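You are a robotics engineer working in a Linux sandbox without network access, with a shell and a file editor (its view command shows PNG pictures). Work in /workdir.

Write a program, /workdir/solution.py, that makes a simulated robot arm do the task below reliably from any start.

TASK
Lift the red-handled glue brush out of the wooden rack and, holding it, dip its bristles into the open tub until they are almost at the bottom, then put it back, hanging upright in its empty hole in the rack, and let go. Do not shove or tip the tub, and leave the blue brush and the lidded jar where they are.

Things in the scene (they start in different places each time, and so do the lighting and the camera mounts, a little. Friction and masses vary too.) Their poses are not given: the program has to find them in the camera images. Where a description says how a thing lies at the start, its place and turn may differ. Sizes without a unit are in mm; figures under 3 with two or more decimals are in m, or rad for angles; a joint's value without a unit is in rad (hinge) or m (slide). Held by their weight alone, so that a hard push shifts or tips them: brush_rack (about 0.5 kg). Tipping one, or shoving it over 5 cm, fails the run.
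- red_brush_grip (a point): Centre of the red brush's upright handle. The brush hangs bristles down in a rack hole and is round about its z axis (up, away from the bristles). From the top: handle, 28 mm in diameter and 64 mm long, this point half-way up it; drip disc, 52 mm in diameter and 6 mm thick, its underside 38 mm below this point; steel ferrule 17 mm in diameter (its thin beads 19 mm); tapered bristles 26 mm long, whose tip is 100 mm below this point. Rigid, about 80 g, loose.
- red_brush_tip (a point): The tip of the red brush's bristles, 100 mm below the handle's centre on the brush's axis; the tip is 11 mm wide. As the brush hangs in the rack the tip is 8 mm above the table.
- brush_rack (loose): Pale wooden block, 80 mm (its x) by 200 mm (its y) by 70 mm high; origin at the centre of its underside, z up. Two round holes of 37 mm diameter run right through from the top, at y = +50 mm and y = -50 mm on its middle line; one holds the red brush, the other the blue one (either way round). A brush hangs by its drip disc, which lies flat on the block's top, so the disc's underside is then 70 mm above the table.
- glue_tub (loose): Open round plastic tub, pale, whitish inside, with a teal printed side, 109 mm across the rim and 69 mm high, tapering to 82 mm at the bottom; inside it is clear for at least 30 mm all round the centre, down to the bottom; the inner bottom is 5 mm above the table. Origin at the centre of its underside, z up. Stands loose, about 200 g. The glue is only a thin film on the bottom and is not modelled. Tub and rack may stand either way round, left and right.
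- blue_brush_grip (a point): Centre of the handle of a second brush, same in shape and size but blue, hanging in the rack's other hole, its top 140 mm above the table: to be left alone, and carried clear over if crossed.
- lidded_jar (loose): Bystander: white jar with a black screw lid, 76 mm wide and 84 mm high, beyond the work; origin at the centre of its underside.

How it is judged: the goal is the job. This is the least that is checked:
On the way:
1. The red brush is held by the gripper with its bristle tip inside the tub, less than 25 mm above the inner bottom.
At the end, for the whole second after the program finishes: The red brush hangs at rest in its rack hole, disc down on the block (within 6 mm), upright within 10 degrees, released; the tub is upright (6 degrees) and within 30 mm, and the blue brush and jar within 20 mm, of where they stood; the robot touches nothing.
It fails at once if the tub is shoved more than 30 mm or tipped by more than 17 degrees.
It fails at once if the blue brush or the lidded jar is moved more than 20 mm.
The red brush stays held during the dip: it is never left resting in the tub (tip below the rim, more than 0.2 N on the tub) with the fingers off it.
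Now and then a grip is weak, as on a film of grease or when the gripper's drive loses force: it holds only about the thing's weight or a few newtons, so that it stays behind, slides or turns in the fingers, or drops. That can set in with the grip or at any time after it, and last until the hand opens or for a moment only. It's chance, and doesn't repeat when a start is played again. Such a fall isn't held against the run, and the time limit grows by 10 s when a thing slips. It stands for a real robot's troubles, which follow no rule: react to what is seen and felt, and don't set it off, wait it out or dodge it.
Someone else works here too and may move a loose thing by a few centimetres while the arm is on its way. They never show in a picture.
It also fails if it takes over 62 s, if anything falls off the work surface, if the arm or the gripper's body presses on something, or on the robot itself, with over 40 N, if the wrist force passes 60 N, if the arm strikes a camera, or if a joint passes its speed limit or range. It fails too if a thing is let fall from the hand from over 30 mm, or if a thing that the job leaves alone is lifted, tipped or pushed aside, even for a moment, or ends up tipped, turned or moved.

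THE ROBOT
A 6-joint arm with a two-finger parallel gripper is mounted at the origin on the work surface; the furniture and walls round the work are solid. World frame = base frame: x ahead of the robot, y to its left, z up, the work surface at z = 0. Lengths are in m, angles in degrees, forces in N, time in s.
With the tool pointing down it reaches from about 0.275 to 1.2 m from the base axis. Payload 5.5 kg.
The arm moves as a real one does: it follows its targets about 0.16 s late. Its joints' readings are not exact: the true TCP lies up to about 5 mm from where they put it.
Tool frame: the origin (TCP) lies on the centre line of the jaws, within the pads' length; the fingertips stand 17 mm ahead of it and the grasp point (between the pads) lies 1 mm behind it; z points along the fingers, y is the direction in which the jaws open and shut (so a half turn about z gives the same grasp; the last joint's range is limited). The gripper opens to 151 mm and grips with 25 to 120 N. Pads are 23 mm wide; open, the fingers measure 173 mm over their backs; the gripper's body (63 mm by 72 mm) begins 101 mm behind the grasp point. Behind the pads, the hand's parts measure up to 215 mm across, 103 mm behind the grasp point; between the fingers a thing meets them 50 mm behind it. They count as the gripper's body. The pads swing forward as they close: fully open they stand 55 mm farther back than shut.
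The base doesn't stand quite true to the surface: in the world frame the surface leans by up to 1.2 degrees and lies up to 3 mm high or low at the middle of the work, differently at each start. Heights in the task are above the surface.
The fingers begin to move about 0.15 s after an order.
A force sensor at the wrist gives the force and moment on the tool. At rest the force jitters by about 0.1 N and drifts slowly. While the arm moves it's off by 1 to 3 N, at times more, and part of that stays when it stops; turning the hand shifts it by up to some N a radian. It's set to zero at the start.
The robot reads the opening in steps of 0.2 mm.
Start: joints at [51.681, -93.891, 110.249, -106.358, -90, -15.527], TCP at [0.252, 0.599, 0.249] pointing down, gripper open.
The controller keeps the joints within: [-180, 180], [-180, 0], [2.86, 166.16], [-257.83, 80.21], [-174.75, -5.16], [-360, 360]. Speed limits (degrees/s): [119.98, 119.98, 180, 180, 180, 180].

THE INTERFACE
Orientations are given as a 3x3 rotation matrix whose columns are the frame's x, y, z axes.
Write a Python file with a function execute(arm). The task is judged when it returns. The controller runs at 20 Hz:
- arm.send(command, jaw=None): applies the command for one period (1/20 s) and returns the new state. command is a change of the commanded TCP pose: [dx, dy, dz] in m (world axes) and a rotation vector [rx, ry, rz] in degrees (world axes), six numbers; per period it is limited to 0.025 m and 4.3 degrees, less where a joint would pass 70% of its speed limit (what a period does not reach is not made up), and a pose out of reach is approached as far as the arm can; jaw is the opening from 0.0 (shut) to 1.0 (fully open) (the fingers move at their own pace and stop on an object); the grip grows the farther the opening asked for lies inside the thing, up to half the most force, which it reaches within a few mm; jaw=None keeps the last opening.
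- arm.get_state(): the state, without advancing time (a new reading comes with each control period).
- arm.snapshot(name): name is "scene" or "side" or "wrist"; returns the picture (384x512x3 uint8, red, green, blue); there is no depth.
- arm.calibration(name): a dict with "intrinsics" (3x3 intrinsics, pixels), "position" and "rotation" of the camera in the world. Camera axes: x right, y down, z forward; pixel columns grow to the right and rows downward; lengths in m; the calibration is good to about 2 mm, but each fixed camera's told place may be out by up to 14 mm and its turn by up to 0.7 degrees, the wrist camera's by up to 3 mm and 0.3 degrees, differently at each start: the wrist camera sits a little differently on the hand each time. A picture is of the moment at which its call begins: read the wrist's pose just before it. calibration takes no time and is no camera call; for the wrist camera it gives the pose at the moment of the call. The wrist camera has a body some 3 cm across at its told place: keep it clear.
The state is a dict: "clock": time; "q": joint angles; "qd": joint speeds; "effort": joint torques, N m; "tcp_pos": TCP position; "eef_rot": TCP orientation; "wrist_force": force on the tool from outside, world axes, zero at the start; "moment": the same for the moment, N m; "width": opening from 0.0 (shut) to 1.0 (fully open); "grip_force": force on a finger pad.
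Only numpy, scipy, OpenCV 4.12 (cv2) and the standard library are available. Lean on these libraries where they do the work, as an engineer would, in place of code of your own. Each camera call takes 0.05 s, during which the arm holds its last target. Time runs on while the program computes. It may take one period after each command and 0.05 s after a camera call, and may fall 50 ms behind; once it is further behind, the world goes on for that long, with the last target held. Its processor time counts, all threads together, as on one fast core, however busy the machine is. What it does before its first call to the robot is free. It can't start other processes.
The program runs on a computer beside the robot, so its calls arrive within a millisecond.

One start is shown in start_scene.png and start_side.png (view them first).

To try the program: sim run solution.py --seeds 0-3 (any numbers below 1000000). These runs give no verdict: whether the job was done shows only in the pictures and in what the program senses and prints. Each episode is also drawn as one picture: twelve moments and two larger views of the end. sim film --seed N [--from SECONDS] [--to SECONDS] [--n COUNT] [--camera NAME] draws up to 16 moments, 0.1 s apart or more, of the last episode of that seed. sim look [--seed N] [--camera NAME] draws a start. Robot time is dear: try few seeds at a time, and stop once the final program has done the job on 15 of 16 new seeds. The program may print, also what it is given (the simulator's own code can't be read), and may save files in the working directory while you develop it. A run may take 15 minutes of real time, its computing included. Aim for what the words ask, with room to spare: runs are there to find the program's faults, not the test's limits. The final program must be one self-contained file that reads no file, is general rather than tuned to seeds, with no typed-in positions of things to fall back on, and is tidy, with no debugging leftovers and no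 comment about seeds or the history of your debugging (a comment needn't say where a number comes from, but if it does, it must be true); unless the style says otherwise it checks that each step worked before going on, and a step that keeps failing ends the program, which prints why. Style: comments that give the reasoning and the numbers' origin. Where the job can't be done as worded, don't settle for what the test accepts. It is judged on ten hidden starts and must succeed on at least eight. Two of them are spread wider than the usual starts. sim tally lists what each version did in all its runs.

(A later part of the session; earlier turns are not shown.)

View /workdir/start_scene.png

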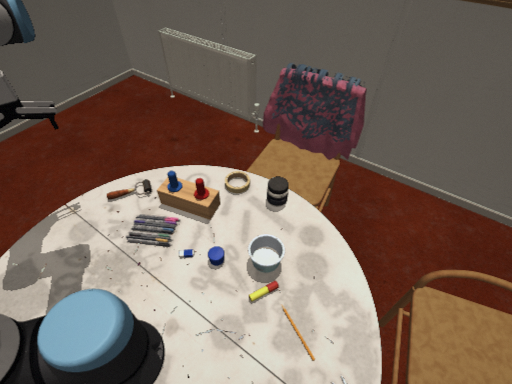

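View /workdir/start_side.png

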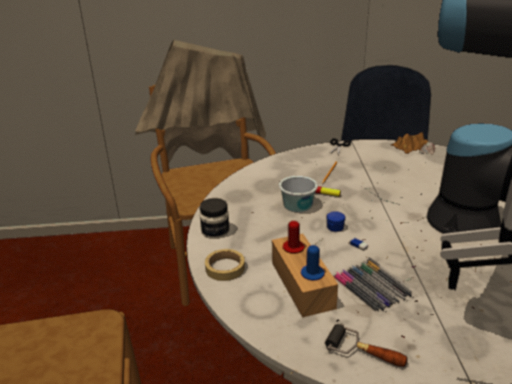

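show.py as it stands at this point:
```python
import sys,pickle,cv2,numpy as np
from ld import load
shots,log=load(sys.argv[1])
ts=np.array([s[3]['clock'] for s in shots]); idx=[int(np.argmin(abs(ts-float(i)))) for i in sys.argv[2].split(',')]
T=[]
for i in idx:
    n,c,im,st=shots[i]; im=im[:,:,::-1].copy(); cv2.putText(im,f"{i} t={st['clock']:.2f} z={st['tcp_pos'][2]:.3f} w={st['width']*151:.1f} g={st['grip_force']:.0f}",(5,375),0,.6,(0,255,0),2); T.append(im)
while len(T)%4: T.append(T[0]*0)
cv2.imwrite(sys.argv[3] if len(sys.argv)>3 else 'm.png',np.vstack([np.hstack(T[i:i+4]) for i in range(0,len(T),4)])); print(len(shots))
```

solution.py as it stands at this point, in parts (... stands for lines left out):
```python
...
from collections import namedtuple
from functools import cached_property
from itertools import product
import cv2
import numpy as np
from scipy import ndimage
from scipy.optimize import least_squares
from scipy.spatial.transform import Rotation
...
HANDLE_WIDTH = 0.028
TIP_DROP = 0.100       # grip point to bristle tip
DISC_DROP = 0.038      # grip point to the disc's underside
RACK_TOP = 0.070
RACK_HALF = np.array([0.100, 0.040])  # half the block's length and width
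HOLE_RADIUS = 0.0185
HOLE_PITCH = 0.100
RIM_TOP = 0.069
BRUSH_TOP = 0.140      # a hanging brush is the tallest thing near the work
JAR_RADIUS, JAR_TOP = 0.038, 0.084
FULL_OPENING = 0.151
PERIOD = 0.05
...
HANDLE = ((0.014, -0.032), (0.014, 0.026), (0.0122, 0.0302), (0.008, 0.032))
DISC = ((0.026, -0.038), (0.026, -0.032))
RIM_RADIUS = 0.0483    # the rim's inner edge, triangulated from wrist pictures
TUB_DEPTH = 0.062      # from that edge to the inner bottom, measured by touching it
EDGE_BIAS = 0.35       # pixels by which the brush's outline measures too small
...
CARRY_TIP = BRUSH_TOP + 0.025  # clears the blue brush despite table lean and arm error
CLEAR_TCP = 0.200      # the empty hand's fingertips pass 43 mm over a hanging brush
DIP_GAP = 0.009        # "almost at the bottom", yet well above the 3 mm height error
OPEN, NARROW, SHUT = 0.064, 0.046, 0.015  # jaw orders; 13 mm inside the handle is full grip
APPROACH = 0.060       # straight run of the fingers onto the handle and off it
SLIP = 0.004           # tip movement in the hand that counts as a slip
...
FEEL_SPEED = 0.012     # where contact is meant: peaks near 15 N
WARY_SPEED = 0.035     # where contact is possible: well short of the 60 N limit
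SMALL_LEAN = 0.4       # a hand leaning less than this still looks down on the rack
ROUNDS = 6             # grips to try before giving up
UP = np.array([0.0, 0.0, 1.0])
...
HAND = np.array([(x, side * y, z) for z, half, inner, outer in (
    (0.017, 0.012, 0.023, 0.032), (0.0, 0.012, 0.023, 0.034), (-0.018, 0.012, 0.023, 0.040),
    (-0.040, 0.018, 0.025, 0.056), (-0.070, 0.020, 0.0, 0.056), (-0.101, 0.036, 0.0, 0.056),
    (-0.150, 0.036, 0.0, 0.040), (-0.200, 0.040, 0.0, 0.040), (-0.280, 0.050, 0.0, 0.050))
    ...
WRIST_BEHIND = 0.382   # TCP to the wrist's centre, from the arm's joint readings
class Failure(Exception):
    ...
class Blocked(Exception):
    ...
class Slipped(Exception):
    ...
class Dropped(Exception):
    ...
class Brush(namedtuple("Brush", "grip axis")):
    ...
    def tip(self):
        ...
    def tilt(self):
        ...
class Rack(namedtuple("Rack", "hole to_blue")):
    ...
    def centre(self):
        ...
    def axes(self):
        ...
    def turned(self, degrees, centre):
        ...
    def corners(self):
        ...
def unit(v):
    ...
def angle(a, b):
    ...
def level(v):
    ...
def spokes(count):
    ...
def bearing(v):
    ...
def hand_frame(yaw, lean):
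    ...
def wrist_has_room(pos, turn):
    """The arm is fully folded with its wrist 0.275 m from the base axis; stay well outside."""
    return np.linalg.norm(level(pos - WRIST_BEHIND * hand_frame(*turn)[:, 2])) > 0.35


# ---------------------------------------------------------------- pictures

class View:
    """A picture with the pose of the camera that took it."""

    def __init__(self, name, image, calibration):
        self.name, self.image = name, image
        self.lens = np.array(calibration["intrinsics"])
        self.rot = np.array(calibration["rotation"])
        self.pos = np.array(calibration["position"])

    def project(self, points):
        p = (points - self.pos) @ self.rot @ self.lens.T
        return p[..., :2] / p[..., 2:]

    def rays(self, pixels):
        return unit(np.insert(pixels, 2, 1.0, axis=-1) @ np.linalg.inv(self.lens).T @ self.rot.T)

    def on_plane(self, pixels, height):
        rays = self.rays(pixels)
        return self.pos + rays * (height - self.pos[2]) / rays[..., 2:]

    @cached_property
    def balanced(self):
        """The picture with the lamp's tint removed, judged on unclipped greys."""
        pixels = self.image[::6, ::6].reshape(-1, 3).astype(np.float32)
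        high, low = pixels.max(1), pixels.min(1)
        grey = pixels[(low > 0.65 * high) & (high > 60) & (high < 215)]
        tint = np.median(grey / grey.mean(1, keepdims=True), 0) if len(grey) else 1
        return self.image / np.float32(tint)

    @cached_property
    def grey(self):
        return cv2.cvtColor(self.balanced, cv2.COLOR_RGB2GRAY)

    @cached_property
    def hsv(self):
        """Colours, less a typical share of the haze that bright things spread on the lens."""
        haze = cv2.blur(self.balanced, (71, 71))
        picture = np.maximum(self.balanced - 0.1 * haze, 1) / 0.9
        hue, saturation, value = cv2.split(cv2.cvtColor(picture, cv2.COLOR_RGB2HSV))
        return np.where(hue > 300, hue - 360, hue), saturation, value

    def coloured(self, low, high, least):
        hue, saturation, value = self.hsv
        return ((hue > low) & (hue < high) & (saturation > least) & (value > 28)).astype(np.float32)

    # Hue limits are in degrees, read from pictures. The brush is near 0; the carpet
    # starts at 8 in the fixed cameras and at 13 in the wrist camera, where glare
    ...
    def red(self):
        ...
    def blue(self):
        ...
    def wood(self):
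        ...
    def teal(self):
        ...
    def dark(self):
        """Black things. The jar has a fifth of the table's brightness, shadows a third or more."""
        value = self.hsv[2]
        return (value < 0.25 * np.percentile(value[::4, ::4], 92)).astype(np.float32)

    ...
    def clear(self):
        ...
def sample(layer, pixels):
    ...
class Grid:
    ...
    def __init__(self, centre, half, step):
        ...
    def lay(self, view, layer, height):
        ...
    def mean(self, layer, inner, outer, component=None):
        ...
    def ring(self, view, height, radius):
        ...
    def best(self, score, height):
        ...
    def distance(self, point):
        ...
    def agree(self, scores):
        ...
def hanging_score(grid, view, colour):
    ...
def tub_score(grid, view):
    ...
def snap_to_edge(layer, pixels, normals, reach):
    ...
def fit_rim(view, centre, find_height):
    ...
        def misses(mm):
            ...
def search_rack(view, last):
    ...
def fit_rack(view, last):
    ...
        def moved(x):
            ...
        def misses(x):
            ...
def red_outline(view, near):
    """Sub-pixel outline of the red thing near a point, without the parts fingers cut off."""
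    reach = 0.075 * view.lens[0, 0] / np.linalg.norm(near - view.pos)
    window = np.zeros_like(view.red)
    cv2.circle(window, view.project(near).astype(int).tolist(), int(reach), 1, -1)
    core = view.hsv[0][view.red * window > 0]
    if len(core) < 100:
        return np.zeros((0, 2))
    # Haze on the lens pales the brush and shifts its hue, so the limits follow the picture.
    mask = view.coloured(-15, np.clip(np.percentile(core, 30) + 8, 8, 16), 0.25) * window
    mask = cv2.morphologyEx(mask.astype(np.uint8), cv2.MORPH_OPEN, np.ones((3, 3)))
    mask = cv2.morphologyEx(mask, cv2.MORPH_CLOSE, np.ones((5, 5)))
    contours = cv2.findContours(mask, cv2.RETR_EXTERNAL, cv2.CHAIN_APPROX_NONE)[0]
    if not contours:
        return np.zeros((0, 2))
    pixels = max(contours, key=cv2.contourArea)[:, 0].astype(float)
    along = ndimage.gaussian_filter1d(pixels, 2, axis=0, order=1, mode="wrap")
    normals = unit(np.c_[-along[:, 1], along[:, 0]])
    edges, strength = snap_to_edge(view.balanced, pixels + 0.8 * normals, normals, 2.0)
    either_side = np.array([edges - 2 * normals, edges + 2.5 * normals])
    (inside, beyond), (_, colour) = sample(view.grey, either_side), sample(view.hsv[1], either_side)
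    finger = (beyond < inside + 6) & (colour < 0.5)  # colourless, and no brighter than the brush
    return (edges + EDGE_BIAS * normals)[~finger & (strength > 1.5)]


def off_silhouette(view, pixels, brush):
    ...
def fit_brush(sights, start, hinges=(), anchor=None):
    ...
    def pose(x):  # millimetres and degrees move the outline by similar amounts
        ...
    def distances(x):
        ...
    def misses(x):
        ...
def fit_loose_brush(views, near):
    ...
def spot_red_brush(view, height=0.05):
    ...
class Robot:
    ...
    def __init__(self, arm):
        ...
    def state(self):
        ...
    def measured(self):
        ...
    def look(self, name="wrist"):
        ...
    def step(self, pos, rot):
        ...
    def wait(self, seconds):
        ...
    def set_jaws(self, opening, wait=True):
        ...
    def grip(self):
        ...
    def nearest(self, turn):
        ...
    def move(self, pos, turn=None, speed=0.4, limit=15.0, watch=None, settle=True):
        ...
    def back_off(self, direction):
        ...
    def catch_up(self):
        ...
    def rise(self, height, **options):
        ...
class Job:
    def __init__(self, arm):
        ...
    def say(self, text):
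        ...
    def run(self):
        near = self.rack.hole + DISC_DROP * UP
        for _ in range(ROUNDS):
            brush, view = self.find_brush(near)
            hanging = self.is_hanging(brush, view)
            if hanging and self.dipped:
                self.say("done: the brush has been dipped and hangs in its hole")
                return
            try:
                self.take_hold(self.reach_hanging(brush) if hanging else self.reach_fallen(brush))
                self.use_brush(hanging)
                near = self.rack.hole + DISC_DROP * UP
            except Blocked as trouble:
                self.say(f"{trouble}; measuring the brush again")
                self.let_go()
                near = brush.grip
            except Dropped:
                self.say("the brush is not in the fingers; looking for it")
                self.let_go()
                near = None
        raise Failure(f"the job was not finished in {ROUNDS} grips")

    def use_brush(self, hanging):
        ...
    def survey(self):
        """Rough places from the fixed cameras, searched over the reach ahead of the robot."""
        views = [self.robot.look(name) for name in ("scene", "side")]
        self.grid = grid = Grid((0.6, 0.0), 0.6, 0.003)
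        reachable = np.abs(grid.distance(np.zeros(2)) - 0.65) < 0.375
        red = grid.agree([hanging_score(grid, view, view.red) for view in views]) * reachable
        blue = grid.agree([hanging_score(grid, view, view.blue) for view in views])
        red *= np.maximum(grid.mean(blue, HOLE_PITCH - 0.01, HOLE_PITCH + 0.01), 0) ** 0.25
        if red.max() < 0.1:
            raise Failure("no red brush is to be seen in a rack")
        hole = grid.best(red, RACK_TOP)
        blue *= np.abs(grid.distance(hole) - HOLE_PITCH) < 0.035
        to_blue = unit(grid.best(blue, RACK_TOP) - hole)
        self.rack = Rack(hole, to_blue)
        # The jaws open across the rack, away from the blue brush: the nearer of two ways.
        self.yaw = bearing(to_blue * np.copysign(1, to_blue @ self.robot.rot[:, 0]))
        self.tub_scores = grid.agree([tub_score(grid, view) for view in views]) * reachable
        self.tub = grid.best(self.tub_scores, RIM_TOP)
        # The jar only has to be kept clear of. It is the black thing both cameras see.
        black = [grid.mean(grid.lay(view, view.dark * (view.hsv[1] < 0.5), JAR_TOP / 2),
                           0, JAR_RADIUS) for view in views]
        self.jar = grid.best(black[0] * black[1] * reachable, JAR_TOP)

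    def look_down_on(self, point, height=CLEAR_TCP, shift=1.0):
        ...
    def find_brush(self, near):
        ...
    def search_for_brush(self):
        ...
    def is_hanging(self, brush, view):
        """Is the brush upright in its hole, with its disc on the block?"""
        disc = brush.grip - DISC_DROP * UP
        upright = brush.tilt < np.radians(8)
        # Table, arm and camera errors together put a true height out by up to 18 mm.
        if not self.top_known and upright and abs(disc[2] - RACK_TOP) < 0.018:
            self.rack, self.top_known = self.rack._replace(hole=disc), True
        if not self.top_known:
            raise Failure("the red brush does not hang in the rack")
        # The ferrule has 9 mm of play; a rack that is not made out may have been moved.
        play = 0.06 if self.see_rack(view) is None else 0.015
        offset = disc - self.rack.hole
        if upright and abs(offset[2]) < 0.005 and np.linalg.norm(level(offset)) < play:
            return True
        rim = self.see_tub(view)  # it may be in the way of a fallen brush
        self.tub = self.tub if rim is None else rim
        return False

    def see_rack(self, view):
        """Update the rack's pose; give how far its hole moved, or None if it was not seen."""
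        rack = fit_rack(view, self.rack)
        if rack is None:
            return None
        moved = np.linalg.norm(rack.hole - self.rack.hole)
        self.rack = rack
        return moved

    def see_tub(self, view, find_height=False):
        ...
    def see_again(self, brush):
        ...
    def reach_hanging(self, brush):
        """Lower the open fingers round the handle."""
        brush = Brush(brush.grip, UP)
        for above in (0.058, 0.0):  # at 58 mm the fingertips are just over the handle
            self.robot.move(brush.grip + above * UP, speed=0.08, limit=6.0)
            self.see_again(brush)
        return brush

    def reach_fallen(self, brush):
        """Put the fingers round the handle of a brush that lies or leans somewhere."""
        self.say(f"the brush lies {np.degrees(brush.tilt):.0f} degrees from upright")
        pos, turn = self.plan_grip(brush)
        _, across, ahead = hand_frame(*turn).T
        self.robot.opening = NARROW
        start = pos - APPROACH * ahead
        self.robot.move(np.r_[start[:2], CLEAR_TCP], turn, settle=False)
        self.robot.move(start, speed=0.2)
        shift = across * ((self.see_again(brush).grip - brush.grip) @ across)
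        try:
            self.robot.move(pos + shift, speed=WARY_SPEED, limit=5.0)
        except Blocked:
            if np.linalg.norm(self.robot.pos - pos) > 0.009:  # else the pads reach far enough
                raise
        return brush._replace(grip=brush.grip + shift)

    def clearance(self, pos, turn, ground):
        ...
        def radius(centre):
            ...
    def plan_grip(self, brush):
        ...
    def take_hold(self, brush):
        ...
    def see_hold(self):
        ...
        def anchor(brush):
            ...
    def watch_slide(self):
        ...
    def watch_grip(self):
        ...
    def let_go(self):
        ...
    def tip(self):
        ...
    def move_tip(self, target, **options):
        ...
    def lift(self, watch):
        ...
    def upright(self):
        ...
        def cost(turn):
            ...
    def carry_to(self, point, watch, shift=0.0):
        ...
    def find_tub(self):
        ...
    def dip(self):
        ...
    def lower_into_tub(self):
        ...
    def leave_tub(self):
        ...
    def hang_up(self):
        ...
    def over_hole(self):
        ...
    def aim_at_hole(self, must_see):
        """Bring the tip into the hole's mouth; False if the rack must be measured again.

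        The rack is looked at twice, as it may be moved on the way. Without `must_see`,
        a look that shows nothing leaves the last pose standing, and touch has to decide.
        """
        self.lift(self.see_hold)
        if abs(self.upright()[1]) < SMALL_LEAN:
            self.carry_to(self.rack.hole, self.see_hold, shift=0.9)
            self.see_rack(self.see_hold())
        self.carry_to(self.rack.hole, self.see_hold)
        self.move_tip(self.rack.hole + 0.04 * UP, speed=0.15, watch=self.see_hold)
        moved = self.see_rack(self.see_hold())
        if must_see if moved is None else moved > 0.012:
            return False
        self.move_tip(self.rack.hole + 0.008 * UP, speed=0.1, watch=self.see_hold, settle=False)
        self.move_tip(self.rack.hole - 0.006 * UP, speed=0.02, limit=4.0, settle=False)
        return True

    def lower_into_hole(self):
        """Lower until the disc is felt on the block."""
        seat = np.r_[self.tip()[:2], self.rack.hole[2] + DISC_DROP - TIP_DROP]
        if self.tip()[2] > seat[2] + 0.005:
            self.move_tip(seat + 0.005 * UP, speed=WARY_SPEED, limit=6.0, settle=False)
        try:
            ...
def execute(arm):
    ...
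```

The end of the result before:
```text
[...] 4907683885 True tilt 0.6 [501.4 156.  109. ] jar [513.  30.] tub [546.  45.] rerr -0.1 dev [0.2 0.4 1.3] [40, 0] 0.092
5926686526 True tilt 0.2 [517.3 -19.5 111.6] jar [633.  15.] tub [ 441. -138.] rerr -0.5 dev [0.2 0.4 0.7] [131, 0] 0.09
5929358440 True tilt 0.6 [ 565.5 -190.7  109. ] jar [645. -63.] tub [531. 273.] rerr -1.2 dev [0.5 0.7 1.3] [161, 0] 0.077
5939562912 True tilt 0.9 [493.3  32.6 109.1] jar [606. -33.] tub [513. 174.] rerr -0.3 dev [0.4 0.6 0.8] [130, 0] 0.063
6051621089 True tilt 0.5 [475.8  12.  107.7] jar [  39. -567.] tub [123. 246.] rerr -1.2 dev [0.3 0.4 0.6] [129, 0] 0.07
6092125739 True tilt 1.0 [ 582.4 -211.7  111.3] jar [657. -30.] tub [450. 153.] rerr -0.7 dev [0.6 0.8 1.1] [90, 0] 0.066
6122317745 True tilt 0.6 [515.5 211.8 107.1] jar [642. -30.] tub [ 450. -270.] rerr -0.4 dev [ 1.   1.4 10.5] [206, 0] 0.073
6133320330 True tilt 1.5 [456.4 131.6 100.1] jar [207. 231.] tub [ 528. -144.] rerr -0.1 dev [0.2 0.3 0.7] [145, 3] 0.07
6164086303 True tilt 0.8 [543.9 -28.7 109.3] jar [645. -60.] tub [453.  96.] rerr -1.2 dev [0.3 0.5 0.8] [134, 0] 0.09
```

```bash
cd /workdir; python3 - <<'E'
exec(open('ed.py').read())
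rep('''    def coloured(self''','''    @cached_property
    def chroma(self):
        return self.hsv[1] * self.hsv[2]

    def coloured(self''')
rep("sample(view.hsv[1], either_side)","sample(view.chroma, either_side)")
rep("(colour < 0.5)","(colour < 25)")
rep('''        black = [grid.mean(grid.lay(view, view.dark * (view.hsv[1] < 0.5), JAR_TOP / 2),
                           0, JAR_RADIUS) for view in views]
''','''        black = [grid.mean(grid.lay(view, view.dark, JAR_TOP / 2), 0, JAR_RADIUS) for view in views]
''')
rep("        return (value < 0.25 * np.percentile(value[::4, ::4], 92)).astype(np.float32)","        table = np.percentile(value[::4, ::4], 92)\n        return np.clip((0.35 - value / table) / 0.15, 0, 1) * (self.chroma < 20)")
rep("np.abs(grid.distance(np.zeros(2)) - 0.65) < 0.375","(grid.distance(np.zeros(2)) > 0.33) & (grid.distance(np.zeros(2)) < 1.0)")
save()
E
python3 replay.py & python3 replay.py 0.2 > o2; wait; echo; cat o2
```

```text
4892297576 True tilt 0.3 [505.2  76.3 111.3] jar [654. -72.] tub [ 525. -138.] rerr -0.3 dev [0.4 0.9 3. ] [39, 0] 0.028
4907683885 True tilt 0.6 [501.4 156.  109. ] jar [534.  24.] tub [594. -81.] rerr -0.1 dev [0.2 0.4 1.4] [40, 0] 0.029
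5926686526 True tilt 0.3 [517.4 -19.5 111.5] jar [633.   9.] tub [ 444. -138.] rerr -0.6 dev [0.3 0.6 1.3] [131, 0] 0.03
5929358440 True tilt 0.4 [ 565.6 -190.8  108.8] jar [651. -72.] tub [531. 273.] rerr -1.0 dev [0.5 0.8 1. ] [161, 0] 0.028
5939562912 True tilt 0.7 [493.4  32.6 109.1] jar [633. -21.] tub [513. 174.] rerr -0.3 dev [0.4 0.7 1.1] [130, 0] 0.025
6051621089 True tilt 0.9 [476.1  12.  107.7] jar [639. -30.] tub [ 471. -108.] rerr -1.4 dev [0.3 0.4 0.6] [129, 0] 0.024
6092125739 True tilt 0.8 [ 582.7 -211.9  110.4] jar [678. -24.] tub [450. 153.] rerr -0.7 dev [0.8 1.3 1.8] [90, 0] 0.019
6122317745 True tilt 1.9 [514.7 211.4 106.9] jar [621. -36.] tub [ 450. -276.] rerr -0.3 dev [ 1.1  1.6 10.5] [206, 0] 0.028
6133320330 True tilt 1.0 [456.8 131.3  99.7] jar [642. -21.] tub [ 423. -153.] rerr 0.1 dev [0.2 0.3 0.9] [145, 3] 0.016
6164086303 True tilt 0.5 [544.  -28.9 109.1] jar [651. -60.] tub [450.  93.] rerr -1.0 dev [0.3 0.5 0.8] [134, 0] 0.022

4892297576 True tilt 0.3 [505.3  76.4 111.4] jar [654. -66.] tub [ 528. -132.] rerr -0.3 dev [0.3 0.9 2.7] [39, 0] 0.085
4907683885 True tilt 0.6 [501.4 156.  109. ] jar [519.  24.] tub [546.  45.] rerr -0.1 dev [0.2 0.4 1.3] [40, 0] 0.079
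5926686526 True tilt 0.2 [517.3 -19.5 111.6] jar [633.  12.] tub [ 441. -138.] rerr -0.5 dev [0.2 0.6 1.3] [131, 0] 0.065
5929358440 True tilt 0.6 [ 565.5 -190.7  109. ] jar [645. -66.] tub [531. 273.] rerr -1.2 dev [0.5 0.7 1.3] [161, 0] 0.067
5939562912 True tilt 0.9 [493.3  32.6 109.1] jar [603. -39.] tub [513. 174.] rerr -0.3 dev [0.4 0.7 1.1] [130, 0] 0.064
6051621089 True tilt 0.5 [475.8  12.  107.7] jar [666.  -3.] tub [ 474. -114.] rerr -1.2 dev [0.3 0.4 0.6] [129, 0] 0.076
6092125739 True tilt 1.0 [ 582.4 -211.7  111.3] jar [660. -30.] tub [450. 153.] rerr -0.7 dev [0.7 1.1 1.8] [90, 0] 0.074
6122317745 True tilt 0.6 [515.5 211.8 107.1] jar [621. -36.] tub [ 450. -270.] rerr -0.4 dev [ 1.1  1.6 10.5] [206, 0] 0.09
6133320330 True tilt 1.5 [456.4 131.6 100.1] jar [615. -36.] tub [ 528. -144.] rerr -0.1 dev [0.2 0.3 0.7] [145, 3] 0.075
6164086303 True tilt 0.8 [543.9 -28.7 109.3] jar [645. -60.] tub [453.  96.] rerr -1.2 dev [0.3 0.5 0.9] [134, 0] 0.084
```

```bash
cd /workdir; python3 - <<'E'
exec(open('ed.py').read())
rep('''        rim = self.see_tub(view)  # it may be in the way of a fallen brush
        self.tub = self.tub if rim is None else rim
        return False
''','''        return False

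    def see_obstacles(self, view):
        """Improve the places of tub and jar, if they are in the picture."""
        rim = self.see_tub(view)
        if rim is not None:
            self.tub = rim
        grid = Grid(self.jar, 0.09, 0.002)
        lid = grid.ring(view, JAR_TOP, JAR_RADIUS) * (grid.distance(self.jar) < 0.045)
        if lid.max() > 0.5:
            self.jar = grid.best(lid, JAR_TOP)
''')
rep('''        if upright and abs(offset[2]) < 0.005 and np.linalg.norm(level(offset)) < play:
            return True
        return False
''','''        return upright and abs(offset[2]) < 0.005 and np.linalg.norm(level(offset)) < play
''')
rep('''                self.take_hold(self.reach_hanging(brush) if hanging else self.reach_fallen(brush))
''','''                reached = self.reach_hanging(brush) if hanging else self.reach_fallen(brush, view)
                self.take_hold(reached)
''')
rep("def reach_fallen(self, brush):","def reach_fallen(self, brush, view):")
rep("        pos, turn = self.plan_grip(brush)\n","        self.see_obstacles(view)\n        pos, turn = self.plan_grip(brush)\n")
save()
E
cat > inj.py <<'E'

# ---- fault injection (development only)
_F={'on':False,'left':0,'used':False,'t0':None}
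_send0=_Rec.send
def _send(s,c,jaw=None):
    st=s.arm.get_state(); J=_F.get('job')
    if not _F['used'] and J is not None and J.taken is not None and st['grip_force']>40:
        tip=J.tip(); dt=np.linalg.norm((tip-J.tub)[:2]); dh=np.linalg.norm((tip-J.rack.hole)[:2])
        if eval(WHEN): _F.update(used=True,left=LEN); print('INJECT at',round(st['clock'],2),tip)
    if _F['left']>0:
        _F['left']-=1
        if jaw*151>30: _F['left']=0
        else: jaw=WIDTH/151
    return _send0(s,c,jaw)
_Rec.send=_send
_sv=Job.survey
def _s2(self): _sv(self); _F['job']=self
Job.survey=_s2
_pg=Job.plan_grip
def _pg2(self,b):
    print('  brush',b,'tub',self.tub,'jar',self.jar,self.rack); r=_pg(self,b); print('  plan',r[0],np.degrees(r[1]),self.clearance(r[0],r[1],0)); return r
Job.plan_grip=_pg2
_lh=Job.lower_into_hole
def _lh2(self):
    print('  into hole',self.hold,np.degrees(self.robot.turn)); _lh(self); print('  seat err',(self.tip()[2]-self.rack.hole[2]+.062)*1000)
Job.lower_into_hole=_lh2
E
mk(){ (cat solution.py rec.py; echo "WHEN='$2'; WIDTH=$3; LEN=$4"; cat inj.py) > t_$1.py; }; declare -f mk > mk.sh
mk slide "dh>0.08" 28.6 2; mk tub "dt<0.02 and tip[2]<0.02" 28.2 999; mk drop "dh>0.14 and dt>0.1" 30 8
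sim run t_slide.py --seeds 9; sim run t_tub.py --seeds 13; sim run t_drop.py --seeds 14-15
```

```text
seed 9: stopped at 62.00 s: out of time (62.0 s, 0.5 s of it while the program computed)
  peaks (forces smoothed over 0.04 s; joint_speed as a share of its limit): {'wrist_N': 18.12, 'joint_speed': 0.7}
  printed:
      7.3 s  gripped the brush with 59 N
    INJECT at 9.4 [ 0.5531 -0.1328  0.1649]
      9.6 s  the grip has lost its force; taking the brush to the rack
      9.9 s  the brush is not in the fingers; looking for it
     13.8 s  the brush lies 101 degrees from upright
      brush Brush(grip=array([0.4443, 0.0403, 0.0192]), axis=array([-0.5514,  0.8113, -0.1944])) tub [0.449  0.1255 0.069 ] jar [ 0.678 -0.024  0.084] Rack(hole=array([ 0.5804, -0.2169,  0.0723]), to_blue=array([-0.1833,  0.9831,  0.    ]))
      plan [0.4443 0.0403 0.0192] [-55.7983  50.    ] -0.005519620072415467
     19.8 s  met something in the way; measuring the brush again
     25.7 s  the brush lies 101 degrees from upright
      brush Brush(grip=array([0.4409, 0.0375, 0.0191]), axis=array([-0.6412,  0.744 , -0.1876])) tub [0.4527 0.1058 0.069 ] jar [ 0.678 -0.024  0.084] Rack(hole=array([ 0.5804, -0.2169,  0.0723]), to_blue=array([-0.1833,  0.9831,  0.    ]))
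      plan [0.4409 0.0375 0.0191] [-49.2446  50.    ] -0.005834126259862198
     30.5 s  the brush is not where it was; measuring the brush again
     36.1 s  the brush lies 101 degrees from upright
      brush Brush(grip=array([0.4409, 0.0374, 0.019 ]), axis=array([-0.6408,  0.7433, -0.1922])) tub [0.4526 0.1057 0.069 ] jar [ 0.678 -0.024  0.084] Rack(hole=array([ 0.5804, -0.2169,  0.0723]), to_blue=array([-0.1833,  0.9831,  0.    ]))
      plan [0.4409 0.0374 0.019 ] [-49.2342  50.    ] -0.005824691921023731
     40.8 s  the brush is not where it was; measuring the brush again
     46.5 s  the brush lies 101 degrees from upright
      brush Brush(grip=array([0.4409, 0.0374, 0.0189]), axis=array([-0.6409,  0.743 , -0.1926])) tub [0.4526 0.1057 0.069 ] jar [ 0.678 -0.024  0.084] Rack(hole=array([ 0.5804, -0.2169,  0.0723]), to_blue=array([-0.1833,  0.9831,  0.    ]))
      plan [0.4409 0.0374 0.0189] [-49.2197  50.    ] -0.005813384575401927
     51.3 s  the brush is not where it was; measuring the brush again
     57.0 s  the brush lies 101 degrees from upright
      brush Brush(grip=array([0.4409, 0.0375, 0.0189]), axis=array([-0.6408,  0.7432, -0.1925])) tub [0.4526 0.1057 0.069 ] jar [ 0.678 -0.024  0.084] Rack(hole=array([ 0.5804, -0.2169,  0.0723]), to_blue=array([-0.1833,  0.9831,  0.    ]))
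      plan [0.4409 0.0375 0.0189] [-49.2283  50.    ] -0.00580272774223266
     61.7 s  the brush is not where it was; measuring the brush again
    /workdir/d/r_7025034349.pkl
seed 9 drawn, picture: /workdir/pics/film_23_9.png
1 run
seed 13: ran (39.6 s, 0.9 s of it while the program computed)
  peaks (forces smoothed over 0.04 s; joint_speed as a share of its limit): {'wrist_N': 11.32, 'joint_speed': 0.43}
  printed:
      7.3 s  gripped the brush with 5 N
      7.4 s  the grip has lost its force; taking the brush to the rack
      into hole Brush(grip=array([-0.0003,  0.0011,  0.0023]), axis=array([ 0.0271,  0.0007, -0.9996])) [77.2756  0.    ]
      seat err 0.6351262315931056
      9.7 s  hung the brush up
     14.6 s  gripped the brush with 59 N
    INJECT at 21.72 [0.542  0.2198 0.0197]
     22.5 s  the tip is -1 mm above the tub's bottom
     22.7 s  the brush moved 11 mm in the fingers; taking the brush to the rack
     23.8 s  the brush stays behind in the tub; gripping it afresh
      into hole Brush(grip=array([-0.0003,  0.0011,  0.0003]), axis=array([ 0.0111,  0.0008, -0.9999])) [77.2756  0.    ]
      seat err -1.8064648073998768
     36.0 s  hung the brush up
     37.7 s  done: the brush has been dipped and hangs in its hole
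    /workdir/d/r_7176808507.pkl
seed 13 drawn, picture: /workdir/pics/film_24_13.png
1 run
seed 14: ran (48.27 s, 0.82 s of it while the program computed)
  peaks (forces smoothed over 0.04 s; joint_speed as a share of its limit): {'wrist_N': 21.72, 'joint_speed': 0.44}
  printed:
      7.2 s  gripped the brush with 59 N
    INJECT at 9.69 [ 0.5244 -0.002   0.1651]
      9.9 s  the grip has lost its force; taking the brush to the rack
     10.6 s  the brush is not in the fingers; looking for it
     14.5 s  the brush lies 100 degrees from upright
      brush Brush(grip=array([ 0.6323, -0.1088,  0.0186]), axis=array([ 0.9381, -0.2987, -0.1752])) tub [0.495 0.12  0.069] jar [ 0.665 -0.008  0.084] Rack(hole=array([ 0.5141, -0.1513,  0.0706]), to_blue=array([ 0.2423, -0.9702,  0.    ]))
      plan [ 0.6381 -0.1107  0.0237] [162.3362  50.    ] 0.0035893438808723005
     20.4 s  gripped the brush with 61 N
      into hole Brush(grip=array([-0.0015, -0.0002,  0.0106]), axis=array([-0.4773, -0.    , -0.8788])) [117.3362 -53.3621]
     30.4 s  met something in the way; measuring the hole again
      into hole Brush(grip=array([-0.0015, -0.0001,  0.0105]), axis=array([-0.4784, -0.    , -0.8781])) [117.3362 -28.7082]
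     39.1 s  the disc did not come to rest on the block; measuring the hole again
      into hole Brush(grip=array([-0.0015, -0.0001,  0.0105]), axis=array([-0.4779, -0.    , -0.8784])) [117.3362 -28.7363]
     45.0 s  the disc did not come to rest on the block; measuring the hole again
    stopping: the brush could not be put into its hole
    /workdir/d/r_7361559968.pkl
seed 15: ran (21.69 s, 0.94 s of it while the program computed)
  peaks (forces smoothed over 0.04 s; joint_speed as a share of its limit): {'wrist_N': 9.77, 'joint_speed': 0.48}
  printed:
      6.7 s  gripped the brush with 59 N
    INJECT at 9.17 [ 0.4429 -0.1239  0.1652]
      9.4 s  the grip has lost its force; taking the brush to the rack
     10.1 s  the brush is not in the fingers; looking for it
    stopping: the red brush could not be located
    /workdir/d/r_7269717118.pkl
seed 14 drawn, picture: /workdir/pics/film_26_14.png
seed 15 drawn, picture: /workdir/pics/film_26_15.png
2 run
```

```bash
cd /workdir; python3 show.py d/r_7025034349.pkl 11.5,13,13.8,18,24.9,25.6,30.4,9.8 m.png; python3 show.py d/r_7361559968.pkl 13.6,14.4,18.3,20.4,22,24,27.5,30.5,33,36,38.5,44.9 m2.png; python3 show.py d/r_7269717118.pkl 11.5,12.5,13.5,14.5,16,17,19,21 m3.png
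```

View /workdir/m.png

View /workdir/m2.png

View /workdir/m3.png

View /workdir/pics/film_26_14.png

```text
48
233
51
```

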